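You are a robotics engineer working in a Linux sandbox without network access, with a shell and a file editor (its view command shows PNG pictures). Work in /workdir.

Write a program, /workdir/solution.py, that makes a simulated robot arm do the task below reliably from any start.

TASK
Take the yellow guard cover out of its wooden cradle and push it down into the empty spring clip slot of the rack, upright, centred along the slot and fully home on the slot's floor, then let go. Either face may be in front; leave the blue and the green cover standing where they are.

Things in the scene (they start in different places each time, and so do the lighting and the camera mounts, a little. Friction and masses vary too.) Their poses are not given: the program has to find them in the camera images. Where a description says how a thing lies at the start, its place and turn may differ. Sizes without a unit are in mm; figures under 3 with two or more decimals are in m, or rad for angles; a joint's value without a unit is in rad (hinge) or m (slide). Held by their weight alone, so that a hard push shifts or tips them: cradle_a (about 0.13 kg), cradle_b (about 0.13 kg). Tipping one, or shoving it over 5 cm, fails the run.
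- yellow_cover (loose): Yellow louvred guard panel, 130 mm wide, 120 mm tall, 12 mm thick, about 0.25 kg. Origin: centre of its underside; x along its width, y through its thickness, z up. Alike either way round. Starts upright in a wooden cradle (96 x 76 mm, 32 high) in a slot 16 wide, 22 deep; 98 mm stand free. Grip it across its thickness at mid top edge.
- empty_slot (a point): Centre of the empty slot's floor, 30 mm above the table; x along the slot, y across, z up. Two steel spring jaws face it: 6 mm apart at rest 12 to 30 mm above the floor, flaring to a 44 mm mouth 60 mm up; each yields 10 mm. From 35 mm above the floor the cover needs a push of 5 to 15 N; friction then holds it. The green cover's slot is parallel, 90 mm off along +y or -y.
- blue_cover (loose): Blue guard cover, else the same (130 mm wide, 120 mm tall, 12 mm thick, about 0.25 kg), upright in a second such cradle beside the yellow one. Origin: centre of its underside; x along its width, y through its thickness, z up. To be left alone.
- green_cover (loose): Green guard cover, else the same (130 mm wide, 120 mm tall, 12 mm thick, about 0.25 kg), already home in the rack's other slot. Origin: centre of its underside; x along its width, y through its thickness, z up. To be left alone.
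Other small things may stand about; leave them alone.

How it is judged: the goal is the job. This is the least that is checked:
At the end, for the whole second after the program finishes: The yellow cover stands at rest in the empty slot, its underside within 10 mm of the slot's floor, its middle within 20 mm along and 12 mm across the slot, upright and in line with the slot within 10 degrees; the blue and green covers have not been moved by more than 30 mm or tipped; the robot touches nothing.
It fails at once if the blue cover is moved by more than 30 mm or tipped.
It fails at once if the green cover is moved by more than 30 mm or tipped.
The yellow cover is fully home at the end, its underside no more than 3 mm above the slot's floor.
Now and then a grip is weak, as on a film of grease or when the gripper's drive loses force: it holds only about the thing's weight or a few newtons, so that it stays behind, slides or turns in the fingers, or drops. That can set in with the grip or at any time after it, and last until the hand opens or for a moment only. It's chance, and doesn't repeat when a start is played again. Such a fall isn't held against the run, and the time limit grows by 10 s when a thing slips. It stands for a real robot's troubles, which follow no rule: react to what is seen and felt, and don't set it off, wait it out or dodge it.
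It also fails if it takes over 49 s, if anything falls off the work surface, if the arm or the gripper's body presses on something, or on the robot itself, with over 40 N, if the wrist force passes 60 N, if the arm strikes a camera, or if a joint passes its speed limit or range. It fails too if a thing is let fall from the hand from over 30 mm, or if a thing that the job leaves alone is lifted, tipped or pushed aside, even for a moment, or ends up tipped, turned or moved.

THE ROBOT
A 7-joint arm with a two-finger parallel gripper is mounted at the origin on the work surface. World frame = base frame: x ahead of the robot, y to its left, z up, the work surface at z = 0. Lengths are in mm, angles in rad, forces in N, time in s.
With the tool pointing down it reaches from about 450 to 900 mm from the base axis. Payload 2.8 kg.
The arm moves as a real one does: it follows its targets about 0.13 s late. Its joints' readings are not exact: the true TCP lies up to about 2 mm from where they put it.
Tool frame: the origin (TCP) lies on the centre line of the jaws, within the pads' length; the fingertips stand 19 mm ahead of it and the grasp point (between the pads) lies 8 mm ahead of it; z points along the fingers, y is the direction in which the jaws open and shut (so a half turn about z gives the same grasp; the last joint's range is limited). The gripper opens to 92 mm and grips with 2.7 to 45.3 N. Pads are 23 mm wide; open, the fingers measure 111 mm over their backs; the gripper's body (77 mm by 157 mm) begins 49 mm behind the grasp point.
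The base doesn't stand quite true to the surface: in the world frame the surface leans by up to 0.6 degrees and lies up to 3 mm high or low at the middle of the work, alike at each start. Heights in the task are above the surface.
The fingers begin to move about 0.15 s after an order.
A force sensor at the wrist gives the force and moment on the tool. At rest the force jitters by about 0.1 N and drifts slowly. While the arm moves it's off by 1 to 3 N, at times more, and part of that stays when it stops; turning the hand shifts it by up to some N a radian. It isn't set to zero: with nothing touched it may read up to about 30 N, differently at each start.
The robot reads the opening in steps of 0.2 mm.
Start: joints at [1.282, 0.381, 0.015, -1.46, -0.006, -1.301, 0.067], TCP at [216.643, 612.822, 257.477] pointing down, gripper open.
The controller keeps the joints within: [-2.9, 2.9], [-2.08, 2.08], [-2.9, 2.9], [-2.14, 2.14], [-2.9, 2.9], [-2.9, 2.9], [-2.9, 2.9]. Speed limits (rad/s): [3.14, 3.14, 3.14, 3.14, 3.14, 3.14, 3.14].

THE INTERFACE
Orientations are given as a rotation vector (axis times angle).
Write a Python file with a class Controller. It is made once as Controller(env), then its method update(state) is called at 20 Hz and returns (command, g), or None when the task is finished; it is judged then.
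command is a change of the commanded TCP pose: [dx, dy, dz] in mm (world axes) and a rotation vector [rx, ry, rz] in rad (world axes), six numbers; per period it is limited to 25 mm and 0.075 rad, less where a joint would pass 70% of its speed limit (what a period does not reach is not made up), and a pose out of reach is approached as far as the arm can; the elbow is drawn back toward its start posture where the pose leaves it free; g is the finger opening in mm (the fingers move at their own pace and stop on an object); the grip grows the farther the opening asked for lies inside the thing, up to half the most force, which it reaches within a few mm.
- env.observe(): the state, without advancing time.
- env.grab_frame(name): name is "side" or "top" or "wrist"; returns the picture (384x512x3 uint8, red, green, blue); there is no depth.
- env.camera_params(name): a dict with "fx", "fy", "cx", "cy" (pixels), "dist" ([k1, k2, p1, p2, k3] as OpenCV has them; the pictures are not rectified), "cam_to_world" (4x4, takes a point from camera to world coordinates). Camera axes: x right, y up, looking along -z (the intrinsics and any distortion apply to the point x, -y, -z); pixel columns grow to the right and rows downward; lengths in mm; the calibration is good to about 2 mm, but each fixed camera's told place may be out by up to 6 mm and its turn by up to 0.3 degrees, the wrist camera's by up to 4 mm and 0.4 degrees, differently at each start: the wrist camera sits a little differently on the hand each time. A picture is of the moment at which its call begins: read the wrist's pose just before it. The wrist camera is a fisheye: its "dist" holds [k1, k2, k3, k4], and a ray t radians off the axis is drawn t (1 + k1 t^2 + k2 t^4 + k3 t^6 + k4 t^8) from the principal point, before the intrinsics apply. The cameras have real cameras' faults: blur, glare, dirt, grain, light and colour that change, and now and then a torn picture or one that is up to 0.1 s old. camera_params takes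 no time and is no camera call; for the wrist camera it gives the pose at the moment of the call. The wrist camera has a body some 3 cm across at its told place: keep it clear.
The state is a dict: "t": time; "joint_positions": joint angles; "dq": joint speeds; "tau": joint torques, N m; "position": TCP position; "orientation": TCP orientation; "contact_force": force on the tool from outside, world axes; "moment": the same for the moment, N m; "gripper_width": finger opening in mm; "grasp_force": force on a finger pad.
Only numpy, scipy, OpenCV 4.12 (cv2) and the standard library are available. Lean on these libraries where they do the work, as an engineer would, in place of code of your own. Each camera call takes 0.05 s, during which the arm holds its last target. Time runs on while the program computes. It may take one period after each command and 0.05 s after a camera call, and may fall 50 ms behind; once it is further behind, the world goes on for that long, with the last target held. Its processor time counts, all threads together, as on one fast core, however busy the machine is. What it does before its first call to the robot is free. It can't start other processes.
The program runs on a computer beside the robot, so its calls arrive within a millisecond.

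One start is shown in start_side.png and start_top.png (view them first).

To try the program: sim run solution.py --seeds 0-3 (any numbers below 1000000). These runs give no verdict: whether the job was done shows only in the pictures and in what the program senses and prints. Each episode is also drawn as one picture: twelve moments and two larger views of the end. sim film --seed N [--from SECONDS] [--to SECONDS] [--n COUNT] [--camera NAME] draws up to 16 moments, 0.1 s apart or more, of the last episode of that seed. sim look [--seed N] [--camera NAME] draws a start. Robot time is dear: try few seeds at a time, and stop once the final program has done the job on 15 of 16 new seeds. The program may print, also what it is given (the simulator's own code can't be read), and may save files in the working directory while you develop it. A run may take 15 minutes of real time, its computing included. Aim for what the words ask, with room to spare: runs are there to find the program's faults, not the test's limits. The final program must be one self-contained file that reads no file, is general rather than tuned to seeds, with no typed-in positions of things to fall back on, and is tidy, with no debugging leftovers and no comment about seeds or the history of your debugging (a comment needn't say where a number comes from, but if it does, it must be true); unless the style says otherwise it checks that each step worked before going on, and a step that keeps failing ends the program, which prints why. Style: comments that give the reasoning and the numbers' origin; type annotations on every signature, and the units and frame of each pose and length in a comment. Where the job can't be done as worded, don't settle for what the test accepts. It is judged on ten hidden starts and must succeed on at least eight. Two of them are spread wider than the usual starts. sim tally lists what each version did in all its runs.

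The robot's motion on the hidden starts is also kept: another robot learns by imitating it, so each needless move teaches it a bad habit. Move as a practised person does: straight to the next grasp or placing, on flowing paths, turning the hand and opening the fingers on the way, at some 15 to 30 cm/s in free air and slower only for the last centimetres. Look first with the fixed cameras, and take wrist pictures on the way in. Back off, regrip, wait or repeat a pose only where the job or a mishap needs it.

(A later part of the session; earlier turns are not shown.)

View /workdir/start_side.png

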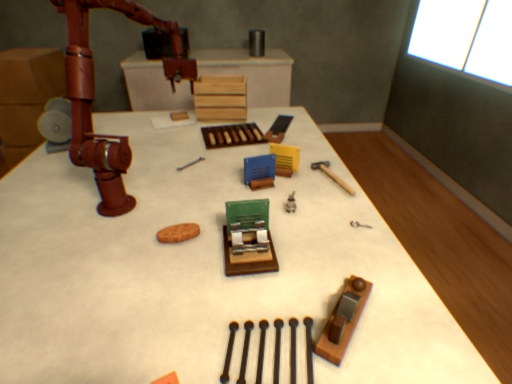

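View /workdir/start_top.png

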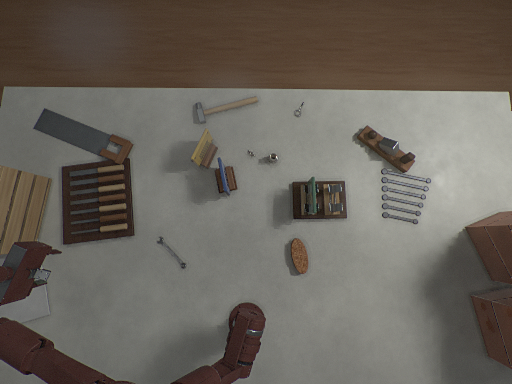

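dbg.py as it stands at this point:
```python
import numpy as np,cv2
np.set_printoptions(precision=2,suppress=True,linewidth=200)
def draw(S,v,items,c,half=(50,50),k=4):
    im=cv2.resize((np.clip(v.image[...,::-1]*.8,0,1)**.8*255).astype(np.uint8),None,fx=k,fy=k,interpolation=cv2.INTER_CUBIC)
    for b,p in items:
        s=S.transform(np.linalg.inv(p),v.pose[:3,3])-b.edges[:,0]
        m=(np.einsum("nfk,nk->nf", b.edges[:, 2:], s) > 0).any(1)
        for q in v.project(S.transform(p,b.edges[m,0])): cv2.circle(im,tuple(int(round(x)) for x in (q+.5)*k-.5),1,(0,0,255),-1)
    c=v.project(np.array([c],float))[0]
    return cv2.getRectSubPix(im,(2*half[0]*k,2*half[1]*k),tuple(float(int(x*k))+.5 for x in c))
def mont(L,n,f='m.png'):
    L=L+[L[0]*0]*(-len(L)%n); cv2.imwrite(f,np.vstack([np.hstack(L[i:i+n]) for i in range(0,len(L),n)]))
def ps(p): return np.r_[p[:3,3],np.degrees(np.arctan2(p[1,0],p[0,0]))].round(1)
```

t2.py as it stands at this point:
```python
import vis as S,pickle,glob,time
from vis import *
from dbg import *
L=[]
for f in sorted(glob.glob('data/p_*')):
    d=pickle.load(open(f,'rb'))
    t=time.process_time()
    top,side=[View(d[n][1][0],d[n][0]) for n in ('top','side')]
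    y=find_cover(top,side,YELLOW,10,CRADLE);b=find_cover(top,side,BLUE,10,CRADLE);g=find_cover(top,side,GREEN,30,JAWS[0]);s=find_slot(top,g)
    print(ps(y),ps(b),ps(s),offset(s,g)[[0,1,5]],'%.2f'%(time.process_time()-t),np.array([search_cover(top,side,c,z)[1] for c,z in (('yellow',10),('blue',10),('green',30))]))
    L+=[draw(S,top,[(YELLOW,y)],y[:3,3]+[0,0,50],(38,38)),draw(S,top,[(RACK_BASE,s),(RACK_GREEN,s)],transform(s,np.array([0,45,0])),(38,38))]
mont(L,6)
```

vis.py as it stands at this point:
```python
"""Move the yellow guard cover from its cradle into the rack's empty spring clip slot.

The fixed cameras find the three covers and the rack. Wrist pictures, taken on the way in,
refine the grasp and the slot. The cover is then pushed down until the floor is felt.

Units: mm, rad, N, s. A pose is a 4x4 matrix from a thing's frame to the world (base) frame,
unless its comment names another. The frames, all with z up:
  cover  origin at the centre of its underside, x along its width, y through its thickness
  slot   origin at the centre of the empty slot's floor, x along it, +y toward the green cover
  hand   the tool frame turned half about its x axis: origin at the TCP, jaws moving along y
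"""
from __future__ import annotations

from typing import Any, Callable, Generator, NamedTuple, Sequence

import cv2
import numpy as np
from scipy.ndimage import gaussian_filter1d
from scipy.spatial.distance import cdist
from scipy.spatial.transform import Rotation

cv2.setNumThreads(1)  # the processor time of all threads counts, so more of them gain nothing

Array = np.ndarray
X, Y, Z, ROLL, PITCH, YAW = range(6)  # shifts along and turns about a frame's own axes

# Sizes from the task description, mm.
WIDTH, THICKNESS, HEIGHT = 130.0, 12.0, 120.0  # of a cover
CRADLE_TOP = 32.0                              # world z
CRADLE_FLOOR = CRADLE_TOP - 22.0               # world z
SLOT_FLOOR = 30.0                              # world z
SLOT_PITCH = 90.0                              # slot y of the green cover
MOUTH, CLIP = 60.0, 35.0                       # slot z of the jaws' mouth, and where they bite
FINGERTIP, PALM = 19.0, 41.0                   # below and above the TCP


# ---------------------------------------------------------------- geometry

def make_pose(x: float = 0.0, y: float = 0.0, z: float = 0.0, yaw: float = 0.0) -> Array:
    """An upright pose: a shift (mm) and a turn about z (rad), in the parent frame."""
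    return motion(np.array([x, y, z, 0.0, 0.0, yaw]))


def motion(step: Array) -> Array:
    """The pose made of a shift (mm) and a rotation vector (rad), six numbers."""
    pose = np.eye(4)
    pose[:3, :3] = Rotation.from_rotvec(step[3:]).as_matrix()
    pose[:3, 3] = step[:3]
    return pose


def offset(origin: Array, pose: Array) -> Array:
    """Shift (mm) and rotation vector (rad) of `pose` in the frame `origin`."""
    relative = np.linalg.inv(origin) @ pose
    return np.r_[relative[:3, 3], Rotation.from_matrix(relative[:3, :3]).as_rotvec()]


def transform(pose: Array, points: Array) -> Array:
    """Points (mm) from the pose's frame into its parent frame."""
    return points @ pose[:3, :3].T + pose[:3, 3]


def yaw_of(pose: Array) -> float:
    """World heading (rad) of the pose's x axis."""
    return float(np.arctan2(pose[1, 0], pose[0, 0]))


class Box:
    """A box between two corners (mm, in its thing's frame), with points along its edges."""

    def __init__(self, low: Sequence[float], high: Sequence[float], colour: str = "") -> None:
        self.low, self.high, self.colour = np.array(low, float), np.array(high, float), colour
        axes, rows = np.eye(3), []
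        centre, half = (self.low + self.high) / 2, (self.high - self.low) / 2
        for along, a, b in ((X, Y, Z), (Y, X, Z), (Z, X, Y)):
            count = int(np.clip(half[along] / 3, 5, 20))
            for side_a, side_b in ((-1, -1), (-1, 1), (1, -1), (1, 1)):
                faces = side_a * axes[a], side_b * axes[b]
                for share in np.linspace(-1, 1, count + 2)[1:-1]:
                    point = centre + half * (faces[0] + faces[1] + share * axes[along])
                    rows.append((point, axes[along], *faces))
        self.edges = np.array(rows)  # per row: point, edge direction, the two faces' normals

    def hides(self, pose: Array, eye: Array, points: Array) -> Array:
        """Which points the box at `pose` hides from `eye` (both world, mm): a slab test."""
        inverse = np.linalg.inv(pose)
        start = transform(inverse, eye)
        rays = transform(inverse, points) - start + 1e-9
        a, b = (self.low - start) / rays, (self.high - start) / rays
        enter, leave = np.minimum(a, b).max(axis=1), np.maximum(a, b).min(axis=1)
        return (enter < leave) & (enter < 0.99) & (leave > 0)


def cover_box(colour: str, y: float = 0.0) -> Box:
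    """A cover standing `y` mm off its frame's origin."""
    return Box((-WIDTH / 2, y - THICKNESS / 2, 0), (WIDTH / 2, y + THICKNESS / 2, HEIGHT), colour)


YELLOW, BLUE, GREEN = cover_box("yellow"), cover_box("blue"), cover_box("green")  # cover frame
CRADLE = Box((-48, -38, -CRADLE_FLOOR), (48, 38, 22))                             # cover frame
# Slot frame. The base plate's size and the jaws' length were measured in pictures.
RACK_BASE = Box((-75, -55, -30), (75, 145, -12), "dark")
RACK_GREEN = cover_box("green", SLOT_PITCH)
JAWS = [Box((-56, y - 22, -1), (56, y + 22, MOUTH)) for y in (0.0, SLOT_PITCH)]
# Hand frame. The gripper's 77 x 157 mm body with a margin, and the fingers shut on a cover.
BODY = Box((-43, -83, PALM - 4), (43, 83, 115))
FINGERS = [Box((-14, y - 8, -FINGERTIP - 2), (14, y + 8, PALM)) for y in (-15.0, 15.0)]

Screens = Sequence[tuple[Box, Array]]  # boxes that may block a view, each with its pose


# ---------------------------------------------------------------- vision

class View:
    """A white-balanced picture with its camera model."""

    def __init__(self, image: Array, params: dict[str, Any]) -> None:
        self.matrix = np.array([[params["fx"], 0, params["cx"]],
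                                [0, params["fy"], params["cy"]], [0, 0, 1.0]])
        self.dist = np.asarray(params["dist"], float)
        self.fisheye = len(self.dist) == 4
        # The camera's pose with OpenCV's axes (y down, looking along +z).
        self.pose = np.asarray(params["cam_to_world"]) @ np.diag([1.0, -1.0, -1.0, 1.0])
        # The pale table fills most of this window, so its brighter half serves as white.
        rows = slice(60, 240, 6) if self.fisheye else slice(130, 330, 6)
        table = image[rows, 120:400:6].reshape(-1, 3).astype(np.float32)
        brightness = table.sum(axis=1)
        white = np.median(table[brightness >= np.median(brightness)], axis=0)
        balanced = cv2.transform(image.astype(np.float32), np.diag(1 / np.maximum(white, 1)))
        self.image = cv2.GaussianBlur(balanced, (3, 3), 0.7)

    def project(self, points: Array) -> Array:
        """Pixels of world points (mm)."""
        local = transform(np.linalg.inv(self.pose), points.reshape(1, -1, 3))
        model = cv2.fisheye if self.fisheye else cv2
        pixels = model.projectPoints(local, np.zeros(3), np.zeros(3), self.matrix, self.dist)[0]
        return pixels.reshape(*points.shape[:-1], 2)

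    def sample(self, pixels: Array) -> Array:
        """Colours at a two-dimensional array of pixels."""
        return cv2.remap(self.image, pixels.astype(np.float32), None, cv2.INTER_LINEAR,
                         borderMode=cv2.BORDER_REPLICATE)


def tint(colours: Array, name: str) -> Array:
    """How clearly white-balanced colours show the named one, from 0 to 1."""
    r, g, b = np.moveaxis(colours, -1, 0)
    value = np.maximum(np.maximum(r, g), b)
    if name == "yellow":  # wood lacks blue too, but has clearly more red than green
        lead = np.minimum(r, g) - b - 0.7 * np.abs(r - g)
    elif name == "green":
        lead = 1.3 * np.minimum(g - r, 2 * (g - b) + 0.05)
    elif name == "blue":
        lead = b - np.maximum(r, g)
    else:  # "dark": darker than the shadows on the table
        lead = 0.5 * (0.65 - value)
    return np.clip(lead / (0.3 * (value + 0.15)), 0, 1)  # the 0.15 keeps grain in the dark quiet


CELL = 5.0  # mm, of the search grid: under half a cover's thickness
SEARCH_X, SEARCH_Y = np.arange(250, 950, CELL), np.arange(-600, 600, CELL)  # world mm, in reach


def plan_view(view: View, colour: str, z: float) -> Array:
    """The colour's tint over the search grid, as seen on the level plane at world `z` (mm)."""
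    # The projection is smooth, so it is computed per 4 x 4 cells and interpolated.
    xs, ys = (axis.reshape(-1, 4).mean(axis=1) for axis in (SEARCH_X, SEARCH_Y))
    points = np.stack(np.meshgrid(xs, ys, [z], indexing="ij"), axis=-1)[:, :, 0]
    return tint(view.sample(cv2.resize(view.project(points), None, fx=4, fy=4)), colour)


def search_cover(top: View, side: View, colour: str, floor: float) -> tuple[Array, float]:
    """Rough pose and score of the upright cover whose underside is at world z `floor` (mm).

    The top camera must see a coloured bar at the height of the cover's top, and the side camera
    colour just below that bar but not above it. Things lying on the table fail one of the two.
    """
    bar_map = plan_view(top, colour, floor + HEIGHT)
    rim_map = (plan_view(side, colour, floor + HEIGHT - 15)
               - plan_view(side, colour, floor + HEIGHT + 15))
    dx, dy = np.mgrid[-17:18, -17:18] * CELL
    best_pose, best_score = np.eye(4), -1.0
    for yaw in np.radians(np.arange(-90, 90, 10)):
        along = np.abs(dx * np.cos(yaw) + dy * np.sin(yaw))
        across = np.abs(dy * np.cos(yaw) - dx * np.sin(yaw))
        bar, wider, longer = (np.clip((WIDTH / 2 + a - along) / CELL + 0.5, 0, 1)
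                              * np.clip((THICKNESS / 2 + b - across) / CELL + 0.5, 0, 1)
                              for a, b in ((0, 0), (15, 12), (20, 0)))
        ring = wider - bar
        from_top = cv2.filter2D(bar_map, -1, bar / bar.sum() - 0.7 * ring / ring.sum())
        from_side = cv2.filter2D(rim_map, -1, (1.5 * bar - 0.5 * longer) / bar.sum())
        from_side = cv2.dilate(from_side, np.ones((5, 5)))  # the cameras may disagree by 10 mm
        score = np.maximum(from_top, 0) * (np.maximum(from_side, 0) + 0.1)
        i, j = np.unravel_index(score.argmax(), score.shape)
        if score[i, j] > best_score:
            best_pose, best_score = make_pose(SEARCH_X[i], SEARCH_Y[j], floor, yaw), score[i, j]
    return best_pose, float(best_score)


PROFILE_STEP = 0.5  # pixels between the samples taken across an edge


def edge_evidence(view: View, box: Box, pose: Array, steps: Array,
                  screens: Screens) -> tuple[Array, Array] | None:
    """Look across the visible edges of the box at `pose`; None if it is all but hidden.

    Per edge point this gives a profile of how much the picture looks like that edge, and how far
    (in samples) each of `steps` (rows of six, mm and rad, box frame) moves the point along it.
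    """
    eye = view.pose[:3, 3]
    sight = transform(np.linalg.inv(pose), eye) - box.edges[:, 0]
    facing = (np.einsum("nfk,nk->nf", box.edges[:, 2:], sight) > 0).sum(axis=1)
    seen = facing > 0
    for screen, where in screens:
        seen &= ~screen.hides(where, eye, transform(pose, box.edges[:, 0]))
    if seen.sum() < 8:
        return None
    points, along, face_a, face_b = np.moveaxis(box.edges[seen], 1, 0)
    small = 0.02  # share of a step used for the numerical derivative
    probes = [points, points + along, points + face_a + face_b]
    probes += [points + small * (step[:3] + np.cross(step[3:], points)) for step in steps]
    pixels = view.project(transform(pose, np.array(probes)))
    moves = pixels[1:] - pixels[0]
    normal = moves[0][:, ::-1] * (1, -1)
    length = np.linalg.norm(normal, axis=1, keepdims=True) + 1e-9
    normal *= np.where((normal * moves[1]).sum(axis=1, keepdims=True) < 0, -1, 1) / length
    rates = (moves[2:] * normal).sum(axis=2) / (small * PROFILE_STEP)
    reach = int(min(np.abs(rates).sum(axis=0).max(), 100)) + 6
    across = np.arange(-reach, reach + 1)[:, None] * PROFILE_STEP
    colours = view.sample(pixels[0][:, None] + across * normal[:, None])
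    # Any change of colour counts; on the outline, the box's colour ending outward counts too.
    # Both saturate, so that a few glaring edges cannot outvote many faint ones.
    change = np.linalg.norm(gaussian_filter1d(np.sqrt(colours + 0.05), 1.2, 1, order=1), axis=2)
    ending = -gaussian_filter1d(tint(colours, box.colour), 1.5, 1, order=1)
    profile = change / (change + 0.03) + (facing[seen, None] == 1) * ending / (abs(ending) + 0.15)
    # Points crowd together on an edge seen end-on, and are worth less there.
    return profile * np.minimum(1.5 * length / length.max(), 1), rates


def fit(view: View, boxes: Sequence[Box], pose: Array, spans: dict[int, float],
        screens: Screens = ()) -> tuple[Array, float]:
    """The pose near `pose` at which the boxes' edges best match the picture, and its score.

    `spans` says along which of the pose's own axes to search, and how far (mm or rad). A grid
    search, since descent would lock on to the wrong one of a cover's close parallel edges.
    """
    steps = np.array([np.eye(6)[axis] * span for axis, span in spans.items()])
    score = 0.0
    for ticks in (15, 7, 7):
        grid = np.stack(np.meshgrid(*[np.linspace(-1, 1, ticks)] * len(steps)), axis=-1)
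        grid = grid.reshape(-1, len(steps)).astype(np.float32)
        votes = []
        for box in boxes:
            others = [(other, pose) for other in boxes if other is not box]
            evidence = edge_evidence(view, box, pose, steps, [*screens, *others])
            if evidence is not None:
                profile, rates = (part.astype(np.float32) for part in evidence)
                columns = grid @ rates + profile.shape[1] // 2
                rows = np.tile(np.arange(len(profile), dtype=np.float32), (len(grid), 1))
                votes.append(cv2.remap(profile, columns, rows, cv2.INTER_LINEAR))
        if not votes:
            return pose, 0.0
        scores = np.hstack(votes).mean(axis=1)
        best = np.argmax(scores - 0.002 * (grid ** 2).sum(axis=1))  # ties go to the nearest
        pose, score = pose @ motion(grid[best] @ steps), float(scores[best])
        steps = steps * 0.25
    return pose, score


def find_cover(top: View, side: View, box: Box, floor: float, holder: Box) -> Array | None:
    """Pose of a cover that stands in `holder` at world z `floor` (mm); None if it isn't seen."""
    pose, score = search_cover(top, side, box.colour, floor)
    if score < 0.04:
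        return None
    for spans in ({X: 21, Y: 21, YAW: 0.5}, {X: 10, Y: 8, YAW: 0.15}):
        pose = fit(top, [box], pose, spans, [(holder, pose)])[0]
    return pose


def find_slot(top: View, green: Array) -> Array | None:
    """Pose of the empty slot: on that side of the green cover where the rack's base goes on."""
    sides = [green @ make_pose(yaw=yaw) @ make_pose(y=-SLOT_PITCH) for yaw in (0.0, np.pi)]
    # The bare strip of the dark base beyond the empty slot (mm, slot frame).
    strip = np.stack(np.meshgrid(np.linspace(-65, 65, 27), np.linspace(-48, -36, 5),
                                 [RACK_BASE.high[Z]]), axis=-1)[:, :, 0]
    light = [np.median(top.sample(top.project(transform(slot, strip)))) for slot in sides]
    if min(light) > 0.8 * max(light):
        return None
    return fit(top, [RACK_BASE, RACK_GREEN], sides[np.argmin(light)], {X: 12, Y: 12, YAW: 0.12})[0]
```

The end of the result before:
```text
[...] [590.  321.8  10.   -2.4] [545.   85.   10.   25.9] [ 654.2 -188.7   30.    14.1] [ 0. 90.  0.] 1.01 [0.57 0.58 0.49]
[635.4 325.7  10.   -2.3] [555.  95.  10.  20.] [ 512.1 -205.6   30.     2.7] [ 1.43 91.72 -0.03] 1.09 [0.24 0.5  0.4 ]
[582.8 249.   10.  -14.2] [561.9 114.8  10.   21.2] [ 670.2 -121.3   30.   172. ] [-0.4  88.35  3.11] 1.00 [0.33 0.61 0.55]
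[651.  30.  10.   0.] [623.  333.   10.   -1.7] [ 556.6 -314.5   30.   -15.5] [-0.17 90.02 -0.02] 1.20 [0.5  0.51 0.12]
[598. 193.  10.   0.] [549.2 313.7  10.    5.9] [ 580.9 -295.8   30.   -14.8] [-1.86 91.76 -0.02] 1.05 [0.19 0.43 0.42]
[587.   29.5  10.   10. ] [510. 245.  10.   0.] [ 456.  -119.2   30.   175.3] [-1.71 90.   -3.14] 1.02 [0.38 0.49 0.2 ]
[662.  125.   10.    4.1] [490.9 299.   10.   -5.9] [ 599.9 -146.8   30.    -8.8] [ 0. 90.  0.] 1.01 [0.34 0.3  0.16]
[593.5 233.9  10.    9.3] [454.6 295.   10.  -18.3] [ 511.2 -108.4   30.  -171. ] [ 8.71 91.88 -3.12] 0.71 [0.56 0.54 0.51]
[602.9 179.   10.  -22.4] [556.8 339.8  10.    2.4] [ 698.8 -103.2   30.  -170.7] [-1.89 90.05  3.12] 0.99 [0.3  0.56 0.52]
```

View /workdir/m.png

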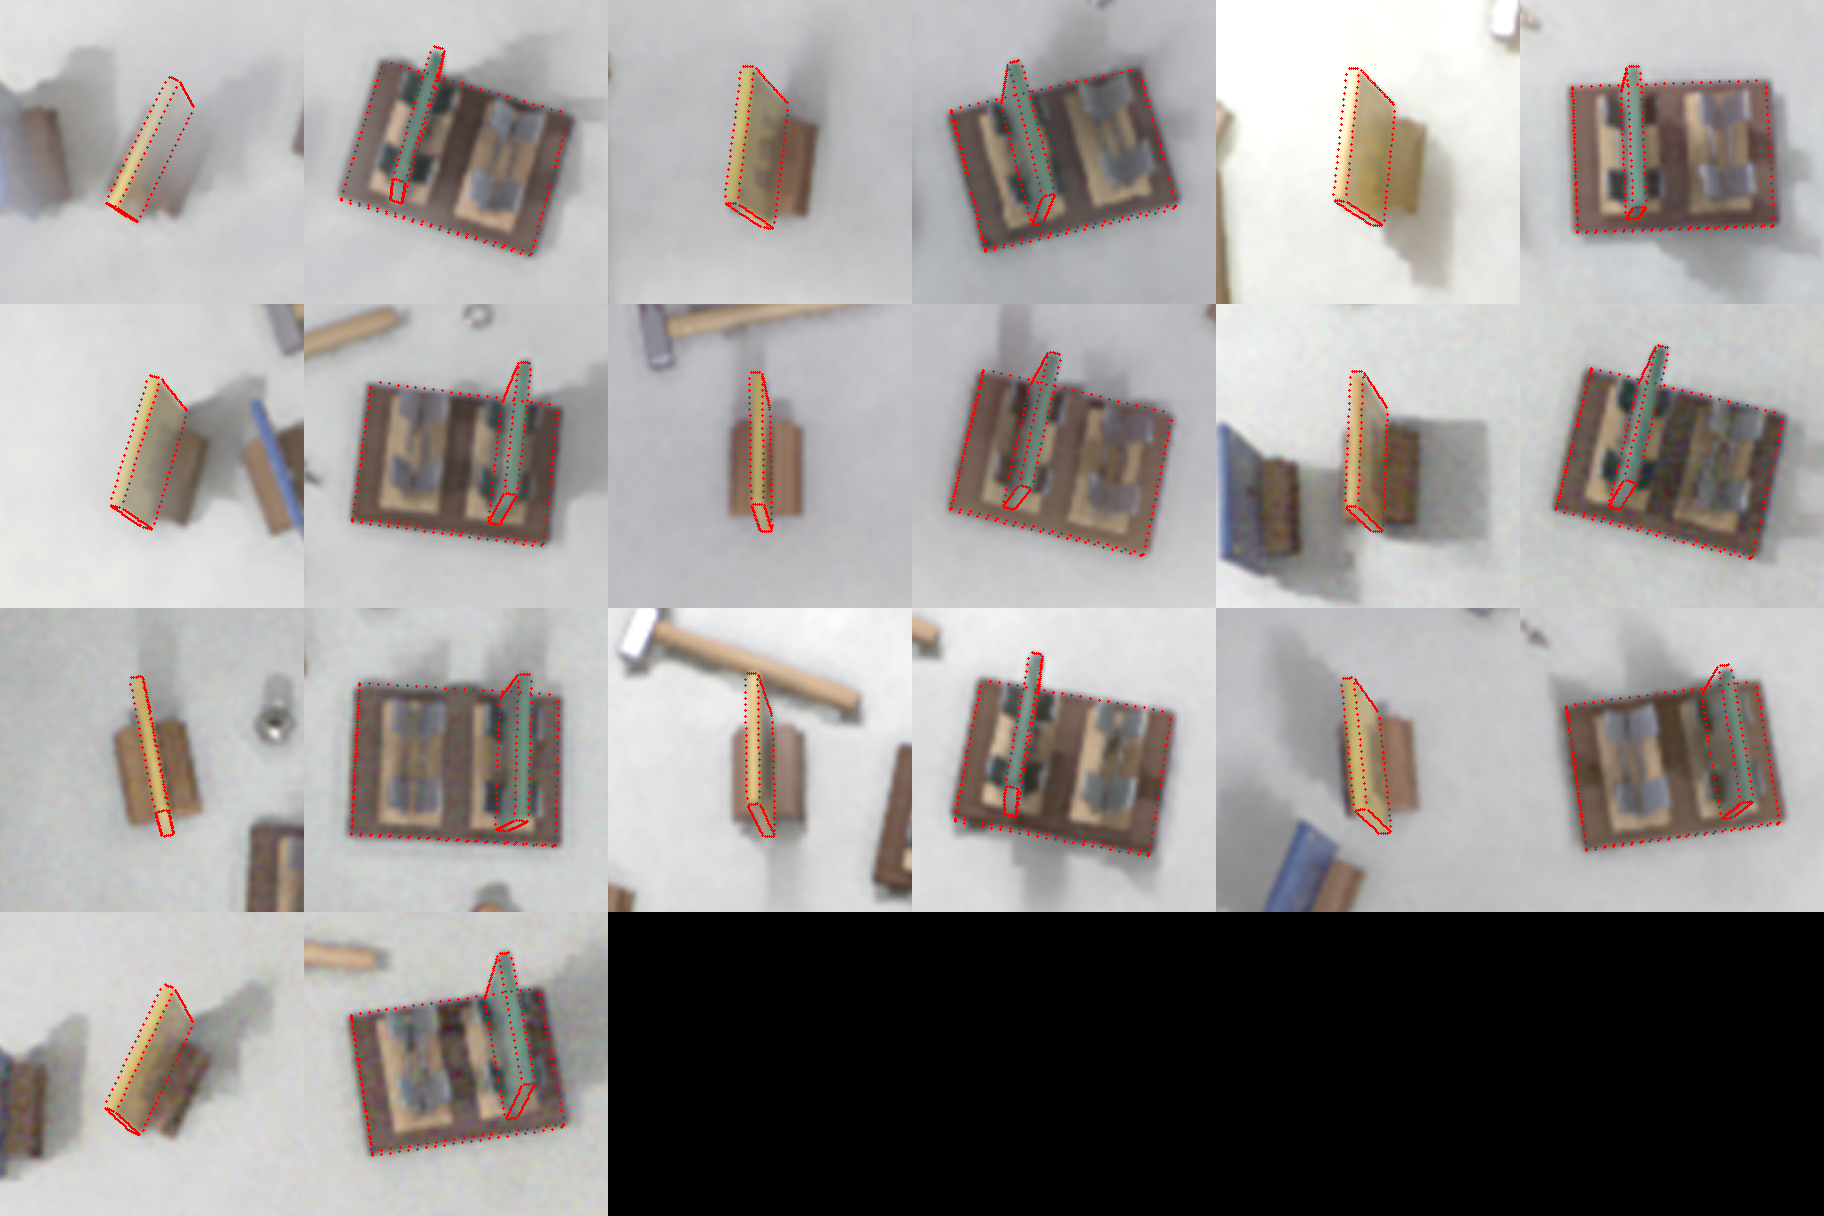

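```bash
cd /workdir; sed -i 's/scores - 0.002 \*/scores - 1e-4 */' vis.py; cat > t3.py <<'E'
import vis as S,pickle,glob,time,itertools,cProfile,pstats
from vis import *
from dbg import *
log,pics=pickle.load(open(sorted(glob.glob('data/e_*'))[-1],'rb'))
def hand(st): return motion(np.r_[st['position'],st['orientation']])@np.diag([1,-1,-1,1.])
P=[p for p in pics if p[0]=='wrist'];L=[]
y=make_pose(590,321.8,10,-.04);s=make_pose(654.2,-188.7,30,.246)
for i in (1,2,3,4,5,6):
    t=time.process_time();v=View(P[i][4],P[i][3]);h=hand(P[i][2])
    p,sc=fit(v,[YELLOW],y,{X:15,Y:15,YAW:.1},[(BODY,h),(CRADLE,y)]);print(i,ps(p),round(sc,2),'%.3f'%(time.process_time()-t))
    L.append(draw(S,v,[(YELLOW,p)],p[:3,3]+[0,0,60],(80,70),3))
grip=make_pose(z=-106)
for i in range(6,12):
    v=View(P[i][4],P[i][3]);h=hand(P[i][2])
    p,sc=fit(v,[YELLOW],h@grip,{X:12,Y:6,Z:25},[(BODY,h)]);print('held',i,offset(h,p),round(sc,2))
for i in (8,9,10,11,12,13):
    t=time.process_time();v=View(P[i][4],P[i][3]);h=hand(P[i][2])
    scr=[(BODY,h),(YELLOW,h@grip)]+[(f,h) for f in FINGERS]+[(j,s) for j in JAWS]
    p,sc=fit(v,[RACK_BASE,RACK_GREEN],s,{X:15,Y:15,YAW:.08},scr);print(i,ps(p),round(sc,2),'%.3f'%(time.process_time()-t),ps(fit(v,[RACK_GREEN],s,{X:15,Y:15,YAW:.08},scr)[0]),ps(fit(v,[RACK_BASE],s,{X:15,Y:15,YAW:.08},scr+[(RACK_GREEN,s)])[0]))
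    L.append(draw(S,v,[(RACK_BASE,p),(RACK_GREEN,p)],transform(p,np.array([0,45,30])),(80,70),3))
print('final',ps(fit(v,[YELLOW],s,{X:15,Y:15,YAW:.1},[(BODY,h)])[0]),ps(fit(v,[YELLOW],p,{X:15,Y:8,Z:15},[(BODY,h)])[0]))
mont(L,4)
for q in [p for p in pics if p[0]=='side'][1:]:
    v=View(q[4],q[3]);h=hand(q[2]);p,sc=fit(v,[YELLOW],h@grip,{X:25,Z:40,PITCH:.25},[(BODY,h),(RACK_GREEN,s)]+[(f,h) for f in FINGERS]+[(j,s) for j in JAWS]);print('side',offset(h,p),sc)
V=[]
for f in sorted(glob.glob('data/p_*')):
    d=pickle.load(open(f,'rb'));top,side=[View(np.mean(d[n][1],0),d[n][0]) for n in ('top','side')]
    V.append((top,side,find_slot(top,find_cover(top,side,GREEN,30,JAWS[0]))))
for a,b,c in [(a,100,-12) for a in (72,74,75,76,78,80)]+[(75,b,-12) for b in (98,101,102,103,105)]+[(75,100,c) for c in (-18,-16,-14,-10,-8)]:
    B=Box((-a,45-b,-30),(a,45+b,c),'dark');print(a,b,c,[round(np.mean([fit(x[k],[B],x[2],{X:10,Y:14,YAW:.04},[(RACK_GREEN,x[2])]+[(j,x[2]) for j in JAWS])[1] for x in V]),3) for k in (0,1)])
cProfile.run('find_cover(top,side,GREEN,30,JAWS[0])','pr');pstats.Stats('pr').sort_stats('tottime').print_stats(6)
E
python3 t3.py
```

View /workdir/m.png

```text
1 [593.3 320.4  10.   -2.3] 0.79 0.011
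2 [592.7 321.1  10.   -2.2] 0.63 0.006
3 [591.2 321.8  10.   -2.3] 0.42 0.006
4 [590.6 321.8  10.   -2.8] 0.36 0.006
5 [592.4 319.9  10.   -1. ] 0.26 0.006
6 [592.7 319.6  10.    0.6] 0.27 0.005
held 6 [   1.71    1.96 -109.57   -0.      0.     -0.  ] 0.32
held 7 [   1.75    2.21 -108.98    0.      0.      0.  ] 0.33
held 8 [   1.71    1.71 -109.57   -0.      0.      0.  ] 0.35
held 9 [  -1.     -1.71 -134.13    0.     -0.     -0.  ] 0.35
held 10 [   1.71    1.71 -111.65    0.      0.     -0.  ] 0.35
held 11 [   1.71    1.71 -106.52    0.     -0.      0.  ] 0.3
8 [ 663.6 -190.8   30.    15.4] 0.74 0.011 [ 657.3 -192.3   30.    11.5] [ 661.8 -189.1   30.    16. ]
9 [ 661.5 -191.3   30.    16.1] 0.57 0.010 [ 671.3 -188.8   30.    14.4] [ 659.2 -187.5   30.    15.4]
10 [ 662.5 -199.2   30.    16.8] 0.52 0.010 [ 666.5 -190.1   30.    15. ] [ 662.3 -198.6   30.    16.3]
11 [ 661.1 -198.6   30.    15.7] 0.59 0.010 [ 661.7 -190.9   30.    17.7] [ 661.1 -198.9   30.    16.3]
12 [ 657.5 -186.9   30.    16.4] 0.59 0.011 [ 662.9 -191.5   30.    18.3] [ 660.9 -199.3   30.    16.4]
13 [ 662.5 -199.2   30.    16.4] 0.54 0.010 [ 667.7 -189.7   30.    15.8] [ 662.3 -198.6   30.    16.3]
final [ 666.3 -193.2   30.    19.3] [ 666.3 -193.8   10.3   16.4]
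side [  5.65   0.   -88.78  -0.    -0.08  -0.  ] 0.7408543229103088
side [   4.63   -0.   -110.19    0.     -0.01   -0.  ] 0.7662005424499512
side [   0.     -0.   -106.      0.     -0.02   -0.  ] 0.8578014969825745
side [   2.08    0.   -100.21    0.     -0.04    0.  ] 0.7783507704734802
side [   5.26    0.   -116.25   -0.     -0.11    0.  ] 0.5915632843971252
72 100 -12 [np.float64(0.87), np.float64(0.965)]
74 100 -12 [np.float64(0.887), np.float64(0.976)]
75 100 -12 [np.float64(0.887), np.float64(0.962)]
76 100 -12 [np.float64(0.875), np.float64(0.936)]
78 100 -12 [np.float64(0.84), np.float64(0.864)]
80 100 -12 [np.float64(0.779), np.float64(0.815)]
75 98 -12 [np.float64(0.815), np.float64(0.957)]
75 101 -12 [np.float64(0.926), np.float64(0.962)]
75 102 -12 [np.float64(0.953), np.float64(0.962)]
75 103 -12 [np.float64(0.968), np.float64(0.96)]
75 105 -12 [np.float64(0.967), np.float64(0.953)]
75 100 -18 [np.float64(0.866), np.float64(0.977)]
75 100 -16 [np.float64(0.871), np.float64(0.974)]
75 100 -14 [np.float64(0.879), np.float64(0.97)]
75 100 -10 [np.float64(0.891), np.float64(0.948)]
75 100 -8 [np.float64(0.893), np.float64(0.932)]
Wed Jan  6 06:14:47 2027    pr

         5688 function calls in 0.107 seconds

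   Ordered by: internal time
   List reduced from 156 to 6 due to restriction <6>

   ncalls  tottime  percall  cumtime  percall filename:lineno(function)
       36    0.085    0.002    0.085    0.002 {filter2D}
       15    0.005    0.000    0.005    0.000 {remap}
        1    0.002    0.002    0.094    0.094 /workdir/vis.py:172(search_cover)
        9    0.002    0.000    0.002    0.000 {projectPoints}
      150    0.001    0.000    0.001    0.000 {method 'reduce' of 'numpy.ufunc' objects}
        6    0.001    0.000    0.007    0.001 /workdir/vis.py:203(edge_evidence)
```

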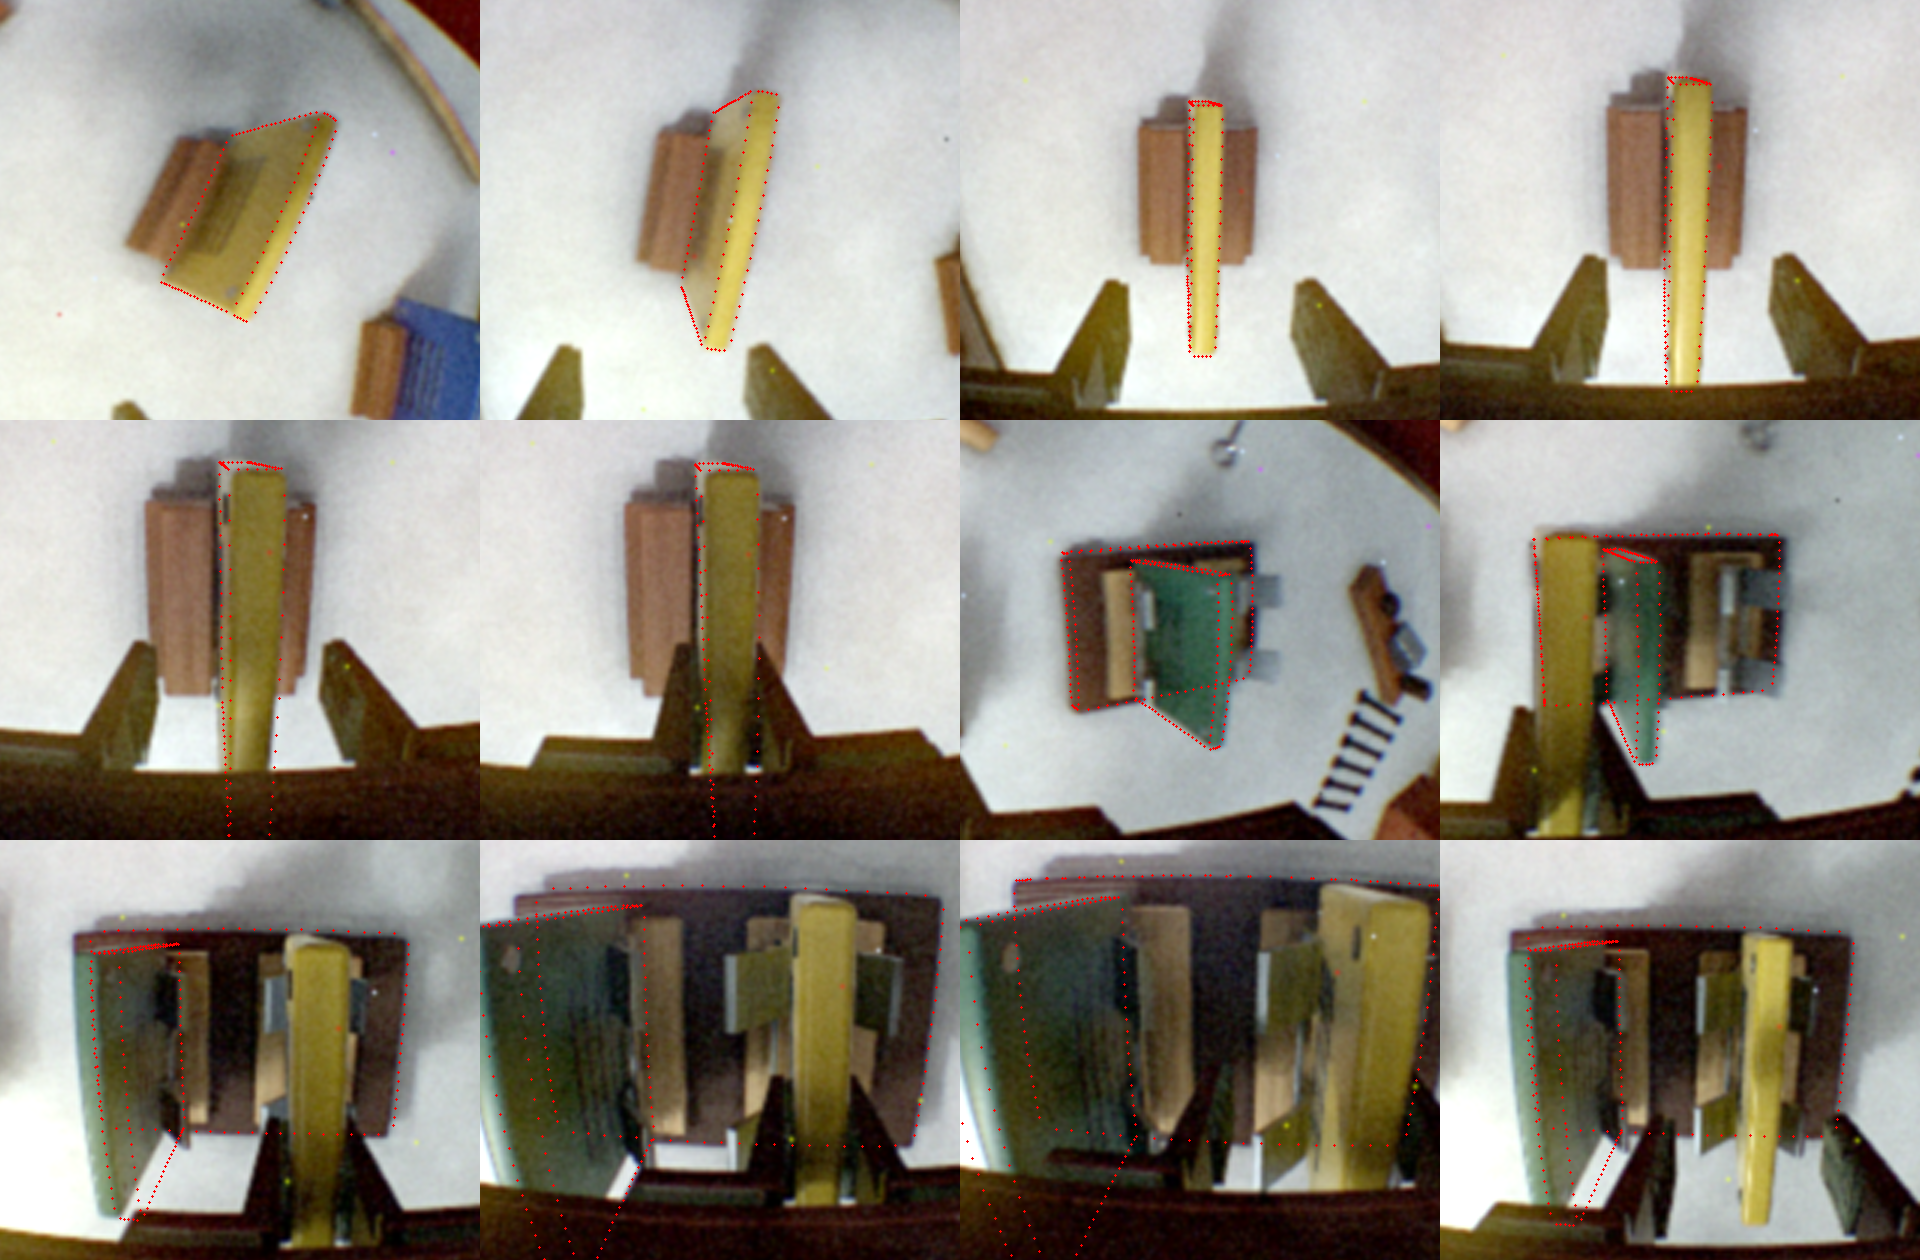

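```bash
cd /workdir; python3 - <<'E'
s=open('vis.py').read()
s=s.replace('''    facing = (np.einsum("nfk,nk->nf", box.edges[:, 2:], sight) > 0).sum(axis=1)
''','''    sight /= np.linalg.norm(sight, axis=1, keepdims=True)
    # A glossy face seen at under 8 degrees mirrors its surroundings, so it counts as unseen.
    facing = (np.einsum("nfk,nk->nf", box.edges[:, 2:], sight) > 0.14).sum(axis=1)
''').replace('(-75, -55, -30), (75, 145, -12)','(-75, -60, -30), (75, 150, -14)')
open('vis.py','w').write(s)
s=open('t3.py').read()
s=s[:s.index('V=[]')]+'''
V=[(View(P[i][4],P[i][3]),hand(P[i][2])) for i in (7,8,9,10,11,12,13)]
s=make_pose(663,-193,30,.285)
for a,b,c in [(a,105,-14) for a in (72,73,74,75,76,78,80)]+[(75,b,-14) for b in (102,103,104,106,107,108)]+[(75,105,c) for c in (-18,-16,-12,-10,-8)]:
    B=Box((-a,45-b,-30),(a,45+b,c),'dark');print(a,b,c,np.array([fit(v,[B],s,{X:10,Y:10,YAW:.04},[(RACK_GREEN,s),(BODY,h),(YELLOW,h@grip)]+[(j,s) for j in JAWS])[1] for v,h in V]))
for v,h in V: print(ps(fit(v,[RACK_GREEN],s,{X:10,Y:10,Z:10},[(BODY,h),(YELLOW,h@grip)]+[(j,s) for j in JAWS])[0]))
'''
open('t3.py','w').write(s)
E
python3 t3.py
```

View /workdir/m.png

```text
1 [593.3 320.4  10.   -2.3] 0.79 0.012
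2 [592.7 321.1  10.   -2.1] 0.69 0.007
3 [592.1 321.7  10.   -2.3] 1.23 0.004
4 [592.5 321.7  10.   -2.3] 1.2 0.005
5 [592.1 319.6  10.   -0.7] 1.14 0.004
6 [592.4 319.9  10.    0.2] 1.14 0.004
held 6 [   1.71    2.21 -105.4    -0.      0.     -0.  ] 1.14
held 7 [   1.71    2.21 -107.49    0.      0.      0.  ] 1.17
held 8 [   1.71    2.07 -108.08   -0.      0.      0.  ] 1.2
held 9 [   1.71    2.07 -106.6     0.     -0.     -0.  ] 1.16
held 10 [   1.96    2.57 -104.44    0.      0.     -0.  ] 1.1
held 11 [   1.71    2.57 -102.43    0.     -0.      0.  ] 1.03
8 [ 666.2 -192.3   30.    16.1] 0.88 0.010 [ 660.9 -192.8   30.    12.9] [ 665.3 -192.5   30.    16.1]
9 [ 661.8 -192.5   30.    14.5] 0.77 0.017 [ 657.  -192.4   30.    13.5] [ 662.  -193.4   30.    15.4]
10 [ 661.1 -193.5   30.    17.1] 0.76 0.009 [ 666.5 -190.1   30.    15. ] [ 661.  -194.6   30.    17. ]
11 [ 659.4 -191.8   30.    16.1] 0.72 0.009 [ 663.6 -190.8   30.    18.7] [ 660.1 -194.8   30.    16.7]
12 [ 660.3 -194.8   30.    16.1] 0.66 0.009 [ 665.7 -191.3   30.    19.6] [ 660.3 -195.4   30.    16.7]
13 [ 661.3 -193.3   30.    17.1] 0.76 0.009 [ 658.5 -192.    30.    15.5] [ 661.2 -193.8   30.    16.8]
final [ 662.5 -171.2   30.    12.5] [ 666.2 -189.6   42.5   17.1]
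side [  1.49   0.   -88.93  -0.     0.03  -0.  ] 0.7904694676399231
side [   3.57   -0.   -109.33    0.      0.     -0.  ] 0.8539496660232544
side [   0.     -0.   -106.      0.     -0.02   -0.  ] 0.8578014969825745
side [   2.08    0.   -100.21    0.     -0.04    0.  ] 0.7783507704734802
side [   5.26    0.   -116.25   -0.     -0.11    0.  ] 0.5915632843971252
72 105 -14 [0.92 0.94 1.02 1.11 1.11 1.07 1.1 ]
73 105 -14 [0.96 0.94 1.01 1.11 1.11 1.07 1.11]
74 105 -14 [0.98 0.93 1.02 1.1  1.11 1.07 1.1 ]
75 105 -14 [1.01 0.93 1.03 1.11 1.11 1.07 1.1 ]
76 105 -14 [1.02 0.94 1.01 1.1  1.1  1.07 1.1 ]
78 105 -14 [1.01 0.93 1.02 1.1  1.11 1.07 1.1 ]
80 105 -14 [0.96 0.93 1.02 1.1  1.12 1.07 1.1 ]
75 102 -14 [1.   0.9  0.96 1.07 1.1  1.05 1.08]
75 103 -14 [1.   0.92 0.97 1.08 1.11 1.06 1.08]
75 104 -14 [1.   0.93 0.99 1.09 1.11 1.06 1.09]
75 106 -14 [1.01 0.94 1.04 1.05 1.13 1.09 1.11]
75 107 -14 [1.   0.93 1.05 1.06 1.14 1.11 1.03]
75 108 -14 [1.   0.94 1.06 1.03 1.14 1.11 1.04]
75 105 -18 [0.98 0.95 0.99 1.09 1.11 1.06 1.09]
75 105 -16 [1.   0.94 1.01 1.1  1.11 1.07 1.09]
75 105 -12 [1.   0.93 1.04 1.04 1.13 1.09 1.12]
75 105 -10 [1.   0.92 1.04 1.06 1.14 1.11 1.11]
75 105 -8 [1.   0.9  1.05 1.06 1.14 1.11 1.08]
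[ 668.2 -200.4   20.    16.3]
[ 667.3 -197.7   24.3   16.3]
[ 662.2 -190.3   38.6   16.3]
[ 667.4 -184.9   17.5   16.3]
[ 657.4 -184.2   20.8   16.3]
[ 657.4 -184.2   21.3   16.3]
[ 667.2 -184.7   17.9   16.3]
```

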